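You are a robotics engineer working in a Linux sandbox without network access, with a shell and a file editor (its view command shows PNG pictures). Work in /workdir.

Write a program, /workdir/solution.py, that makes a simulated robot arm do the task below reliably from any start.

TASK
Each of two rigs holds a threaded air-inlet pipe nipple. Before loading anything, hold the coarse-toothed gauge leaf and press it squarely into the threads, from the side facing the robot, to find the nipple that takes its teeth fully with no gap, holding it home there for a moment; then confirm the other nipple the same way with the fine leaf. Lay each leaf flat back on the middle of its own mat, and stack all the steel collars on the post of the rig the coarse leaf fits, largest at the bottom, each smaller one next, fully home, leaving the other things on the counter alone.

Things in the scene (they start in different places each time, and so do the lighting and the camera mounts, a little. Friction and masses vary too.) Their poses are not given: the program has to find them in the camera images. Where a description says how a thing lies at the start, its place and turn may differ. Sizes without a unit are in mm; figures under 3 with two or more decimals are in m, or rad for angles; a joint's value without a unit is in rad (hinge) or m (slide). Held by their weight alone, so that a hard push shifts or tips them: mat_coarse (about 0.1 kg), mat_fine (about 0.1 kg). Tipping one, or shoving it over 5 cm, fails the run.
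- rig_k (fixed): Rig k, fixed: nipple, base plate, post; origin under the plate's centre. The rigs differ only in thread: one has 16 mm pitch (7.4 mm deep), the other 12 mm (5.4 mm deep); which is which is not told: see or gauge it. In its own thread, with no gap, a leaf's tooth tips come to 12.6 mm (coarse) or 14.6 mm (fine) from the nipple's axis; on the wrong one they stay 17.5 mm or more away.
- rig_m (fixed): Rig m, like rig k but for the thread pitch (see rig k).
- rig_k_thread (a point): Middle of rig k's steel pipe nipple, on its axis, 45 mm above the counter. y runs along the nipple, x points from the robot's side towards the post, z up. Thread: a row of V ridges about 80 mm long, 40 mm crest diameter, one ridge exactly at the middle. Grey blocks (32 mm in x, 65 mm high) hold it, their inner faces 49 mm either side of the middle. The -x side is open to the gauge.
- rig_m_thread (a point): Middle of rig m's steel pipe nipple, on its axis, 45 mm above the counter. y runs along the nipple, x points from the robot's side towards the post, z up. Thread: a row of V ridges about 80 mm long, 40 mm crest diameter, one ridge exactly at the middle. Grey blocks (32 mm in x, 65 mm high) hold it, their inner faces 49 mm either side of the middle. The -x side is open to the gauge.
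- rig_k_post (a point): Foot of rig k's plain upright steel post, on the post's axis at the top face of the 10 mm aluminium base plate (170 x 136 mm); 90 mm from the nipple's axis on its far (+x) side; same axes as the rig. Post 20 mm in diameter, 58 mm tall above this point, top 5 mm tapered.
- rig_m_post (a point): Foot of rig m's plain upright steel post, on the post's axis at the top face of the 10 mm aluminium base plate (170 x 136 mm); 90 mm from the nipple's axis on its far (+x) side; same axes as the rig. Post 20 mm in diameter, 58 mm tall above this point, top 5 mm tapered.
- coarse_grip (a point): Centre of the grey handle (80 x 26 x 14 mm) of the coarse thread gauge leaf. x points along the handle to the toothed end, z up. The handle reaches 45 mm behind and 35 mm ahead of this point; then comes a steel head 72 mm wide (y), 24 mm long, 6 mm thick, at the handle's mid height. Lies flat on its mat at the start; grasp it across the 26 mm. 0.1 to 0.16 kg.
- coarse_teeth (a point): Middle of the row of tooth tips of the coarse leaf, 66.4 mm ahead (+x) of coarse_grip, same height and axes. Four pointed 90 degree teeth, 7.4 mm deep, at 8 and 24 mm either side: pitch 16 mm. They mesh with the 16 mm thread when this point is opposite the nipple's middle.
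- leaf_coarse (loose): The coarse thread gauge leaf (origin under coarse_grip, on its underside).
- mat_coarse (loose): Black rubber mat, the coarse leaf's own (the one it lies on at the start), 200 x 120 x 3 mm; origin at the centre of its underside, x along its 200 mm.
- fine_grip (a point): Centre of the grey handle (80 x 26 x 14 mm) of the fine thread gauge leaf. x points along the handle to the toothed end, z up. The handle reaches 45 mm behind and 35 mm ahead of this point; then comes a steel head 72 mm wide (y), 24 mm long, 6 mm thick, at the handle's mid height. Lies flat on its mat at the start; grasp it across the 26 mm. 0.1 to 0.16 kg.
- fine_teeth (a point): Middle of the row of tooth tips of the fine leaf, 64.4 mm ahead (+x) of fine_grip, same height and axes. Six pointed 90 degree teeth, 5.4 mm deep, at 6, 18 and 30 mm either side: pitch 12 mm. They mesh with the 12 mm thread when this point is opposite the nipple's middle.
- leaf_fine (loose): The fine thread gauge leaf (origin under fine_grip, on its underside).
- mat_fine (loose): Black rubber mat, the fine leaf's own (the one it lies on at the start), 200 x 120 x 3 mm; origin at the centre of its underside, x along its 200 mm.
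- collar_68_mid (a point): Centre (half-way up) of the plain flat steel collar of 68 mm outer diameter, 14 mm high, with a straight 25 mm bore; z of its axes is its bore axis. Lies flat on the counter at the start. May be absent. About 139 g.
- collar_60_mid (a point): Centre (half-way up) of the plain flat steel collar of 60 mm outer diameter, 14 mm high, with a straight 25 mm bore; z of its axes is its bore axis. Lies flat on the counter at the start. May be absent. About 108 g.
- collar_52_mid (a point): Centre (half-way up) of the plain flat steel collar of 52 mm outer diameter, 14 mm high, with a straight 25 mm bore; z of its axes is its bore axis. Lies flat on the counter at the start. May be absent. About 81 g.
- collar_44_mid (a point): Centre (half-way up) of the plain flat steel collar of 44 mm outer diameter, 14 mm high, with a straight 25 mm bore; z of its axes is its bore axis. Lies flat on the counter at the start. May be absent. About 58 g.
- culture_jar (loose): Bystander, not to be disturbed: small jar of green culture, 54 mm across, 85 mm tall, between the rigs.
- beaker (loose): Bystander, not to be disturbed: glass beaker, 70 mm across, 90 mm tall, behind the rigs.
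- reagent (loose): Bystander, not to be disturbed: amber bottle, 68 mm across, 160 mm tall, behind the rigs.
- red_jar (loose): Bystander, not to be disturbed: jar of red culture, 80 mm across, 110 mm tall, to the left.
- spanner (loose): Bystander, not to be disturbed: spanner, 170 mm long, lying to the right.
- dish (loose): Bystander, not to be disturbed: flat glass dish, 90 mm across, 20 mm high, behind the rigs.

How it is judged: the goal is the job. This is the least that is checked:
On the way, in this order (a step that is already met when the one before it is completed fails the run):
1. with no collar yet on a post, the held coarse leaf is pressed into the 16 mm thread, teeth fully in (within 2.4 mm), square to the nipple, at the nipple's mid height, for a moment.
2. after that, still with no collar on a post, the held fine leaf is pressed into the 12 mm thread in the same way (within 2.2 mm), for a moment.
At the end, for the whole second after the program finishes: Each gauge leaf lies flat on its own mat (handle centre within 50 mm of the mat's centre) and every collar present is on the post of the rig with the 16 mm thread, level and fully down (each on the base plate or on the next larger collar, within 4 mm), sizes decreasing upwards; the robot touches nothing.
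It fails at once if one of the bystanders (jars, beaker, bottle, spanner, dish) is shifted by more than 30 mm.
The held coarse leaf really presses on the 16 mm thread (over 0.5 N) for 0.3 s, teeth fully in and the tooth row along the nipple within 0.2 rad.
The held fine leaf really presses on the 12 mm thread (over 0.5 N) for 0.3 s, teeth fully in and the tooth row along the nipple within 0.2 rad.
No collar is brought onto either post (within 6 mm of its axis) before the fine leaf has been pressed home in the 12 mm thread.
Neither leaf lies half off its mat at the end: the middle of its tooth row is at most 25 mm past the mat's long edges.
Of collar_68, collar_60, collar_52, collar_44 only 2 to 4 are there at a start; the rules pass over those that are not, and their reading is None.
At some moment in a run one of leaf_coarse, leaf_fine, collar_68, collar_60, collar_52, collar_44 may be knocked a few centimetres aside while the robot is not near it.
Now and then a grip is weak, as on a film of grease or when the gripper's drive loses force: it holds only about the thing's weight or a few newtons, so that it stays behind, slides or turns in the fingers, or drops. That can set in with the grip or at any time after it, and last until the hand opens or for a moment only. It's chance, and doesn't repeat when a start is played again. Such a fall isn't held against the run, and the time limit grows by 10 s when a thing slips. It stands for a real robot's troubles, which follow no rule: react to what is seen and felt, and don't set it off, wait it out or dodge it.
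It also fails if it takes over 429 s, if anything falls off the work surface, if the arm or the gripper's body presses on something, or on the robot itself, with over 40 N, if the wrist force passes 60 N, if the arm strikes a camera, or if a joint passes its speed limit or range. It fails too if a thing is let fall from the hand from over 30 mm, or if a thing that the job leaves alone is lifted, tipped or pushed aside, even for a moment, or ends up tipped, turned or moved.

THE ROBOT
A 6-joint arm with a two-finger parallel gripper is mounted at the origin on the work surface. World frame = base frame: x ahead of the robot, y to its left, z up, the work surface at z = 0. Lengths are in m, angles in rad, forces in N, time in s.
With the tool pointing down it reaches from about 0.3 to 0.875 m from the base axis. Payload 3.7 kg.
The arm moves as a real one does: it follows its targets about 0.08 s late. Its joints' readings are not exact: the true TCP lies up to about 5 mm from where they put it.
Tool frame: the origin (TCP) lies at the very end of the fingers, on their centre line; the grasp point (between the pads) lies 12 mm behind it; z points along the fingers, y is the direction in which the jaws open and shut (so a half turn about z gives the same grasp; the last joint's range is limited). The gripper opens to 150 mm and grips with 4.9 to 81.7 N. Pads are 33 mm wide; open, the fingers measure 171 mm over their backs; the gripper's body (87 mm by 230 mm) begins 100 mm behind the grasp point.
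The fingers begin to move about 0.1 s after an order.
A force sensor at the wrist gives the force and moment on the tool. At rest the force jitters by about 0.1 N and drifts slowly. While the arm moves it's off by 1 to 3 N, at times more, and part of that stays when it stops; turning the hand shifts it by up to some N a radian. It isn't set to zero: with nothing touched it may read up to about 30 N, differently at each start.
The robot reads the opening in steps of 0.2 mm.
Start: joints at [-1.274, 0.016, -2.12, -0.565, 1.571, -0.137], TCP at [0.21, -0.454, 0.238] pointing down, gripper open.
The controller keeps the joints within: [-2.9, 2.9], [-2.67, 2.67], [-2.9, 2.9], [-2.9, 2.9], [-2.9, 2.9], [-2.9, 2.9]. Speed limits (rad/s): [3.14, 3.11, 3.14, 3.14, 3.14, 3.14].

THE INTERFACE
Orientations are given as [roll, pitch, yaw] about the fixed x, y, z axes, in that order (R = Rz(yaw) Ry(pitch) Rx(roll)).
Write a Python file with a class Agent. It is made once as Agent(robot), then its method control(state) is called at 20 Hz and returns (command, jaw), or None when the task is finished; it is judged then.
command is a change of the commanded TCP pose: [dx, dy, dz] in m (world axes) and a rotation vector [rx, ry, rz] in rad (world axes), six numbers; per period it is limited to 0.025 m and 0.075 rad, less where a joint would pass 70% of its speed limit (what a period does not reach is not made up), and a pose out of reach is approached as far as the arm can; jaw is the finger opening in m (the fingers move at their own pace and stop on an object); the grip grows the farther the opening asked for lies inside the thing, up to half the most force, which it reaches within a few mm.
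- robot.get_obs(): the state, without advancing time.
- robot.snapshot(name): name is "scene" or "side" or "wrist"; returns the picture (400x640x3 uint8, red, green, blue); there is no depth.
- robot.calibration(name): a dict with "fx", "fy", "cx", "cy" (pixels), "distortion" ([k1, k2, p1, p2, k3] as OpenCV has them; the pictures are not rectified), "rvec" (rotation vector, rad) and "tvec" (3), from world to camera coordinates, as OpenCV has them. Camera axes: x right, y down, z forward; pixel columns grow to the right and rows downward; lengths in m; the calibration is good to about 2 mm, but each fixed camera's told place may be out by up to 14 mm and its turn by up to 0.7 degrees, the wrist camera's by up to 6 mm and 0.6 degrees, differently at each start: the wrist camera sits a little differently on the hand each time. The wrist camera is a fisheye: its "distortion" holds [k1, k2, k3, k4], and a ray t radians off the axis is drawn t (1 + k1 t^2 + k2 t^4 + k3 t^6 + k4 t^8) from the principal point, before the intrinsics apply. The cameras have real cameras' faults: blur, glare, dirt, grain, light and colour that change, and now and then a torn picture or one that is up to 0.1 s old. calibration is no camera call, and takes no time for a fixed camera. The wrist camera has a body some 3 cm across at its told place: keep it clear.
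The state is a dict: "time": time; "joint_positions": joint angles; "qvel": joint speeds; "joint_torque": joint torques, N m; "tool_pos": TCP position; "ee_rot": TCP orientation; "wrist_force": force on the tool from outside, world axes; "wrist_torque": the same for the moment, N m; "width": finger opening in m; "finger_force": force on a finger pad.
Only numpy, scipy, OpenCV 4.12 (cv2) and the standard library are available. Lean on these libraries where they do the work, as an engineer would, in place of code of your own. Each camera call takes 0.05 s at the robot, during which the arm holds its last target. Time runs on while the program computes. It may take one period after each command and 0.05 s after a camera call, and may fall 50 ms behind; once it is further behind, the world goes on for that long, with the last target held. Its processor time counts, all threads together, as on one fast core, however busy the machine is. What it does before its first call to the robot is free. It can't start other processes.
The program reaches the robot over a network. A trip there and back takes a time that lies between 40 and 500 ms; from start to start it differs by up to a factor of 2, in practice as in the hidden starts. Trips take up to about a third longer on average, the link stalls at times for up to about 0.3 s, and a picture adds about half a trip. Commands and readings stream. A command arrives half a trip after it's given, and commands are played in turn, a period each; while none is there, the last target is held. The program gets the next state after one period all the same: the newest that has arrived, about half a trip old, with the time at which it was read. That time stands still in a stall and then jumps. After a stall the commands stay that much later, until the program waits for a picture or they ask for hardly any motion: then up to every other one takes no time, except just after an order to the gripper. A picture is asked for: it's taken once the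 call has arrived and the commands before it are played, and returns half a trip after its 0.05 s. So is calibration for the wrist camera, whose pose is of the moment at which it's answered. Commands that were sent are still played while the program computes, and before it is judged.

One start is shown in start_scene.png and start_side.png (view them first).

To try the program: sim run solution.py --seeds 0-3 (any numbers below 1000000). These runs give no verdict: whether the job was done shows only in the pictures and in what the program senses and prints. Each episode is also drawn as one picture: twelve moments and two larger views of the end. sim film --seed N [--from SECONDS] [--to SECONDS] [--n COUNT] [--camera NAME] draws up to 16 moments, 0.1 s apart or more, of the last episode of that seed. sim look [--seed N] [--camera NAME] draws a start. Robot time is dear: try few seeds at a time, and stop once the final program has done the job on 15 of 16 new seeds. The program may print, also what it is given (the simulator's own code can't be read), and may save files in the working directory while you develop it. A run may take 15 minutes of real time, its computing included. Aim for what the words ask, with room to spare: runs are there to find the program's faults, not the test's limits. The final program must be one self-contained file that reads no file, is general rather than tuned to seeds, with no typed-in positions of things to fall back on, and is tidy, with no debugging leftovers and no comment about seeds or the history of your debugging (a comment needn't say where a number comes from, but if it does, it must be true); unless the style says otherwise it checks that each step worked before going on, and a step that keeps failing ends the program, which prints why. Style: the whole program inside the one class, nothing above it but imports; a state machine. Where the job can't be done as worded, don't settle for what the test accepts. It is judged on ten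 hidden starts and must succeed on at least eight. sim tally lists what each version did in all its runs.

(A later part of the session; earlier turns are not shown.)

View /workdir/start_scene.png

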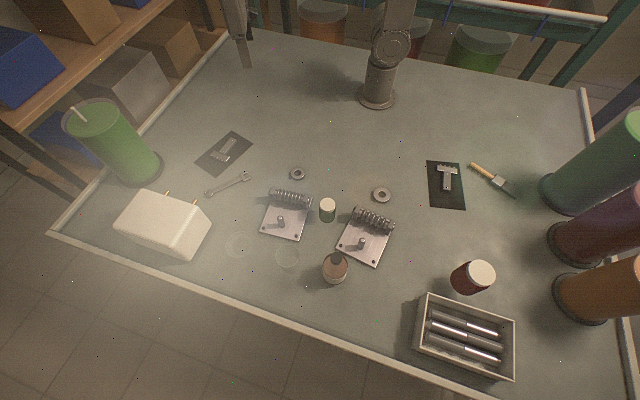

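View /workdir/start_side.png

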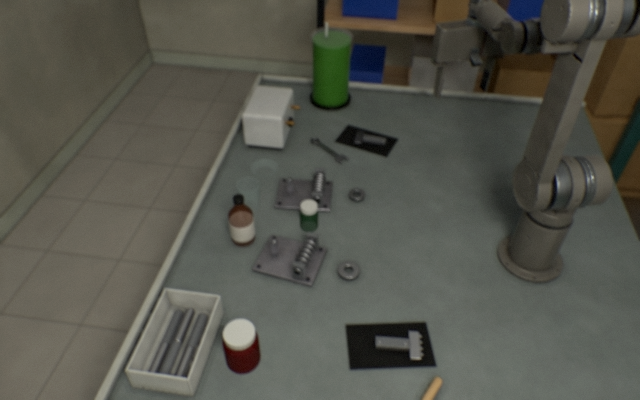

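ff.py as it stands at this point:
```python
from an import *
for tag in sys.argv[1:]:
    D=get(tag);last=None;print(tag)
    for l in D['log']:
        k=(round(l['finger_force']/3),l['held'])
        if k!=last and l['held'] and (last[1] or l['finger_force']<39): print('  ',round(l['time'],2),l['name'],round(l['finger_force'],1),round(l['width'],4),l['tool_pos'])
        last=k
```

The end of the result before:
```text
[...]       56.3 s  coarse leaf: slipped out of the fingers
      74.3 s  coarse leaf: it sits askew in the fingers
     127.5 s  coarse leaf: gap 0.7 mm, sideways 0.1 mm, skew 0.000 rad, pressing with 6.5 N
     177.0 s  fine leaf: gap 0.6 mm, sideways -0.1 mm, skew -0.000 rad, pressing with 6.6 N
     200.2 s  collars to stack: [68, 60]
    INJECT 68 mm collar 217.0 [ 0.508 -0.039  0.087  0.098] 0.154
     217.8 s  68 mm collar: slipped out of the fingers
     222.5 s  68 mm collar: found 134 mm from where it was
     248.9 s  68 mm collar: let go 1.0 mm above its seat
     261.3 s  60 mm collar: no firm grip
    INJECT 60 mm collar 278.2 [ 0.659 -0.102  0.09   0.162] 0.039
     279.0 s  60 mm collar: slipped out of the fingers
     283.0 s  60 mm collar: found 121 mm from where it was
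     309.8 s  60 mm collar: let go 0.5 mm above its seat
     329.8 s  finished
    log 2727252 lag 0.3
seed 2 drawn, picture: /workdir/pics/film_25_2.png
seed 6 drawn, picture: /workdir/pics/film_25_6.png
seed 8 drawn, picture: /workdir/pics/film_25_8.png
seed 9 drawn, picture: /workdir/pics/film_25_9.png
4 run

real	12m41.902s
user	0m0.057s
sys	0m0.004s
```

```bash
cd /workdir; python3 ff.py 2727252; python3 an.py 2727252 55 112 measure,grip_fault; cp m.png m2.png; python3 an.py 2722368 160 210 measure
```

View /workdir/m2.png

View /workdir/m.png

```bash
cd /workdir; sim film --seed 6 --from 32 --to 92 --n 16 --camera wrist
```

```text
2727252
   55.86 gauge 0.0 0.027 [ 0.4997 -0.0878  0.0916]
   217.43 stack 0.0 0.0696 [ 0.5155 -0.0422  0.0903]
   278.57 stack 0.3 0.0603 [ 0.6608 -0.1039  0.0908]
survey@0 inspect_rigs@12 choose@19 locate@19 grasp@22 turn_leaf@31 locate@39 grasp@41 gauge@52 recover@56 locate@59 grasp@64 set_down@74 locate@97 grasp@100 gauge@109 set_down@130 choose@143 locate@144 grasp@147 gauge@159 set_down@180 choose@194 size_collars@194 choose@204 locate@204 grasp@206 stack@215 recover@218 locate@221 grasp@224 stack@233 choose@251 locate@251 grasp@253 recover@261 locate@264 grasp@265 stack@275 recover@279 locate@281 grasp@285 stack@295 choose@312 final_check@312 done@330
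  61.8 measure              q=0.75 [497.1 -95.    1.   -0.   -1.   63.9] d [ 1.7  0.1  0.1 -0.  -1.   5.5]
  63.9 measure              q=0.81 [ 497.6  -94.5    3.4   45.7 -104.7   63.3] d [   0.5    0.5    2.4   45.7 -103.7   -0.6]
  63.9 measure              q=0.81 [ 497.6  -94.5    3.4   46.7 -104.7   63.2] d [   0.5    0.5   -9.5   46.7 -103.7   -0.6]
  63.9 measure              q=0.81 [ 497.6  -94.4    3.4   46.8 -104.6   63.2] d [   0.5    0.5  -21.5   46.8 -103.6   -0.7]
  63.9 measure              q=0.33 [ 500.9  -92.    32.2  251.4 -255.1   51.3] d [   3.9    2.9   -8.8  251.4 -254.1  -12.6]
  74.3 grip_fault           q=0.58 [-12.6  -1.8  -3.   -0.   -0.   -0.2] d [-2.5 -1.8  0.  -0.  -0.  -0.2]
  99.8 measure              q=0.94 [370.4 322.    4.5   0.2  -0.7  56.2] d [ 0.7  0.3  0.1  0.2 -0.7 -2.2]
 108.8 grip_fault           q=0.77 [-9.8 -0.1 -2.9 -0.  -0.   0.3] d [ 0.1 -0.1  0.  -0.  -0.   0.3]
force 36.4 turn_leaf 13.1
force 73.8 grasp 36.4
force 139.4 set_down 16.0
survey@0 inspect_rigs@11 choose@18 locate@18 grasp@20 gauge@31 recover@35 locate@38 grasp@43 gauge@53 set_down@70 choose@85 locate@85 grasp@89 gauge@99 set_down@125 choose@138 size_collars@139 choose@148 locate@149 grasp@151 stack@160 recover@164 locate@166 grasp@171 recover@179 locate@182 grasp@185 set_down@195 locate@206 grasp@208 stack@217 choose@236 locate@236 grasp@239 stack@247 recover@250 locate@253 grasp@256 stack@265 choose@282 final_check@282 done@301
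 169.3 measure              q=0.54 [597.4  76.4   1.8  -0.1  -0.1  -1.4] d [ 0.5 -0.1  0.1 -0.1 -0.1 -1.4]
 171.2 measure              q=0.76 [596.5  76.3  12.9 -21.3  14.8  -0.3] d [ -0.8  -0.   11.1 -21.3  14.9   1.2]
 171.2 measure              q=0.76 [596.5  76.3  13.  -20.   15.9  -2.8] d [ -0.8  -0.   -0.8 -19.9  16.   -1.4]
 171.2 measure              q=0.76 [596.5  76.4  13.  -18.2  18.4  -3.9] d [ -0.9   0.  -12.8 -18.1  18.5  -2.5]
 171.2 measure              q=0.73 [ 595.3   75.2   16.2 -119.2  108.    37. ] d [  -2.    -1.2  -25.7 -119.1  108.1   38.5]
 183.1 measure              q=0.53 [597.3  76.5   1.8  -0.1  -0.1   1.3] d [ 0.6 -0.   0.1 -0.1 -0.1  1.3]
 184.8 measure              q=0.78 [596.5  76.4  13.4 -14.7  19.4  -2.3] d [ -0.7  -0.1  11.6 -14.7  19.5  -3.5]
 184.8 measure              q=0.78 [596.5  76.4  13.5 -14.1  19.7  -0.6] d [ -0.7  -0.1  -0.4 -14.   19.8  -1.8]
 184.8 measure              q=0.78 [596.5  76.4  13.5 -14.1  20.5  -3.5] d [ -0.7  -0.1 -12.3 -14.   20.6  -4.7]
 184.8 measure              q=0.75 [595.7  75.4  15.1 -97.1  87.4  35.2] d [ -1.6  -1.1 -26.8 -97.1  87.5  34. ]
 208.3 measure              q=0.92 [ 395.7 -155.4    2.3   -0.    -0.    -0. ] d [-0.5  0.4  0.1 -0.  -0.  -0. ]
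force 134.6 set_down 13.2
force 193.4 grasp 18.4
```

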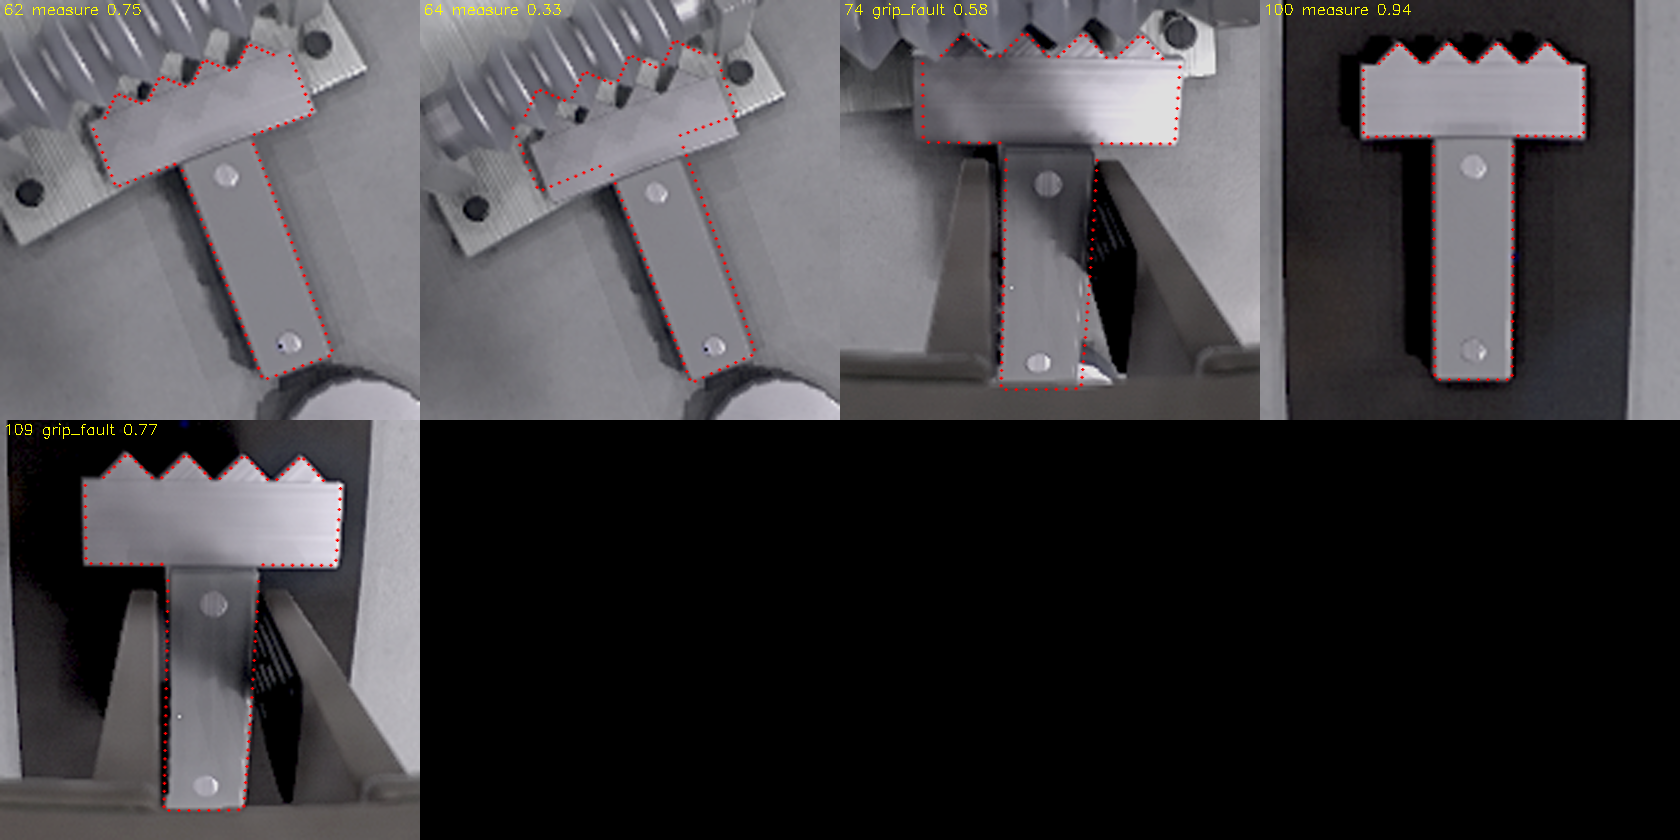

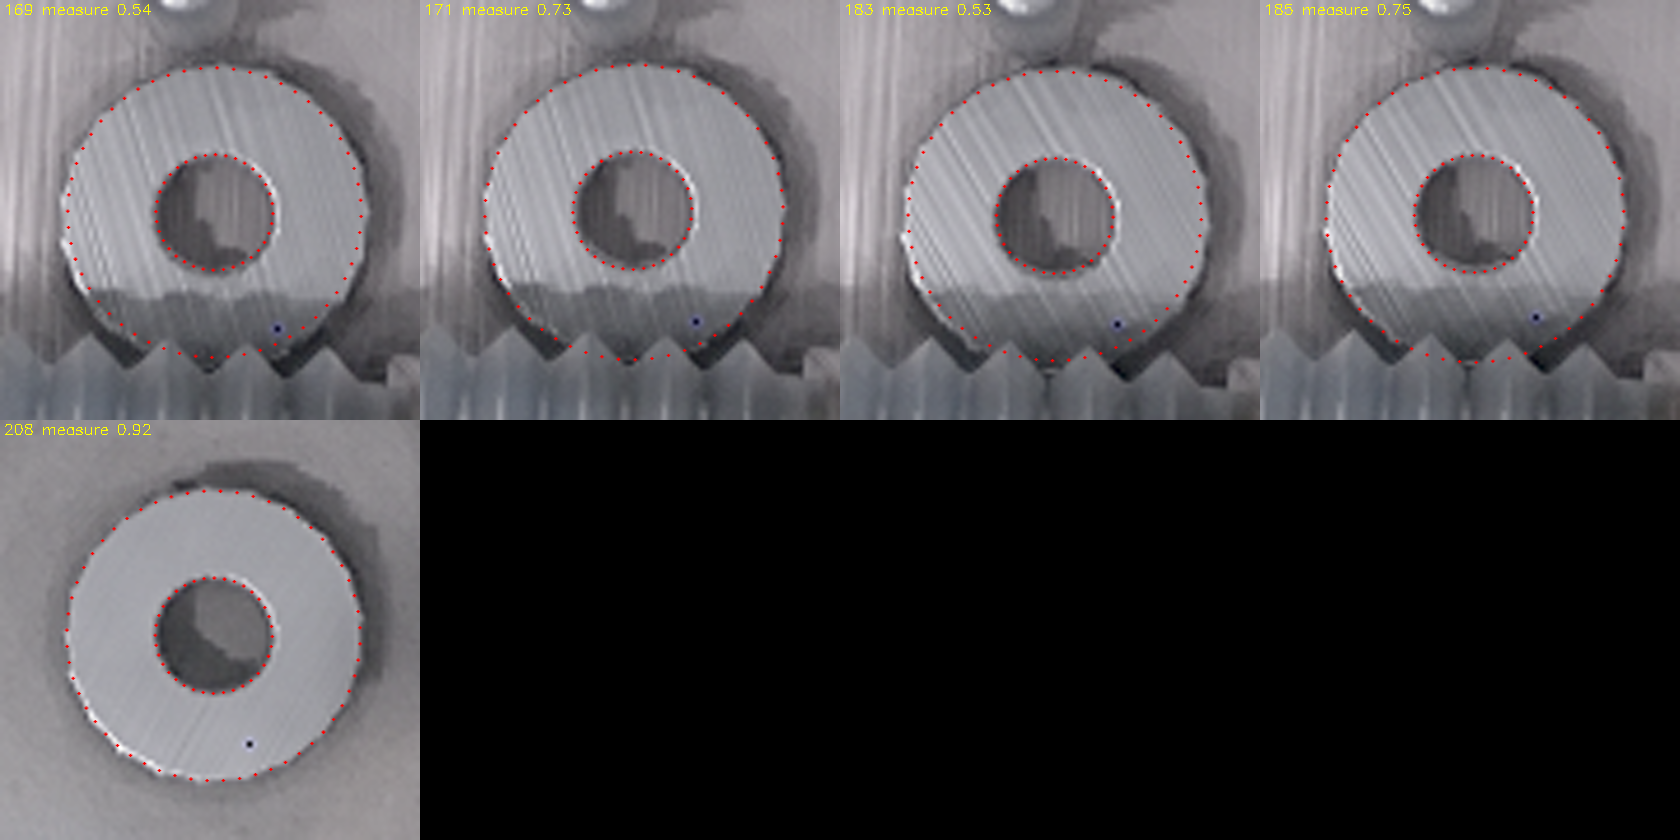

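```text
picture: /workdir/pics/part_1_6.png
```

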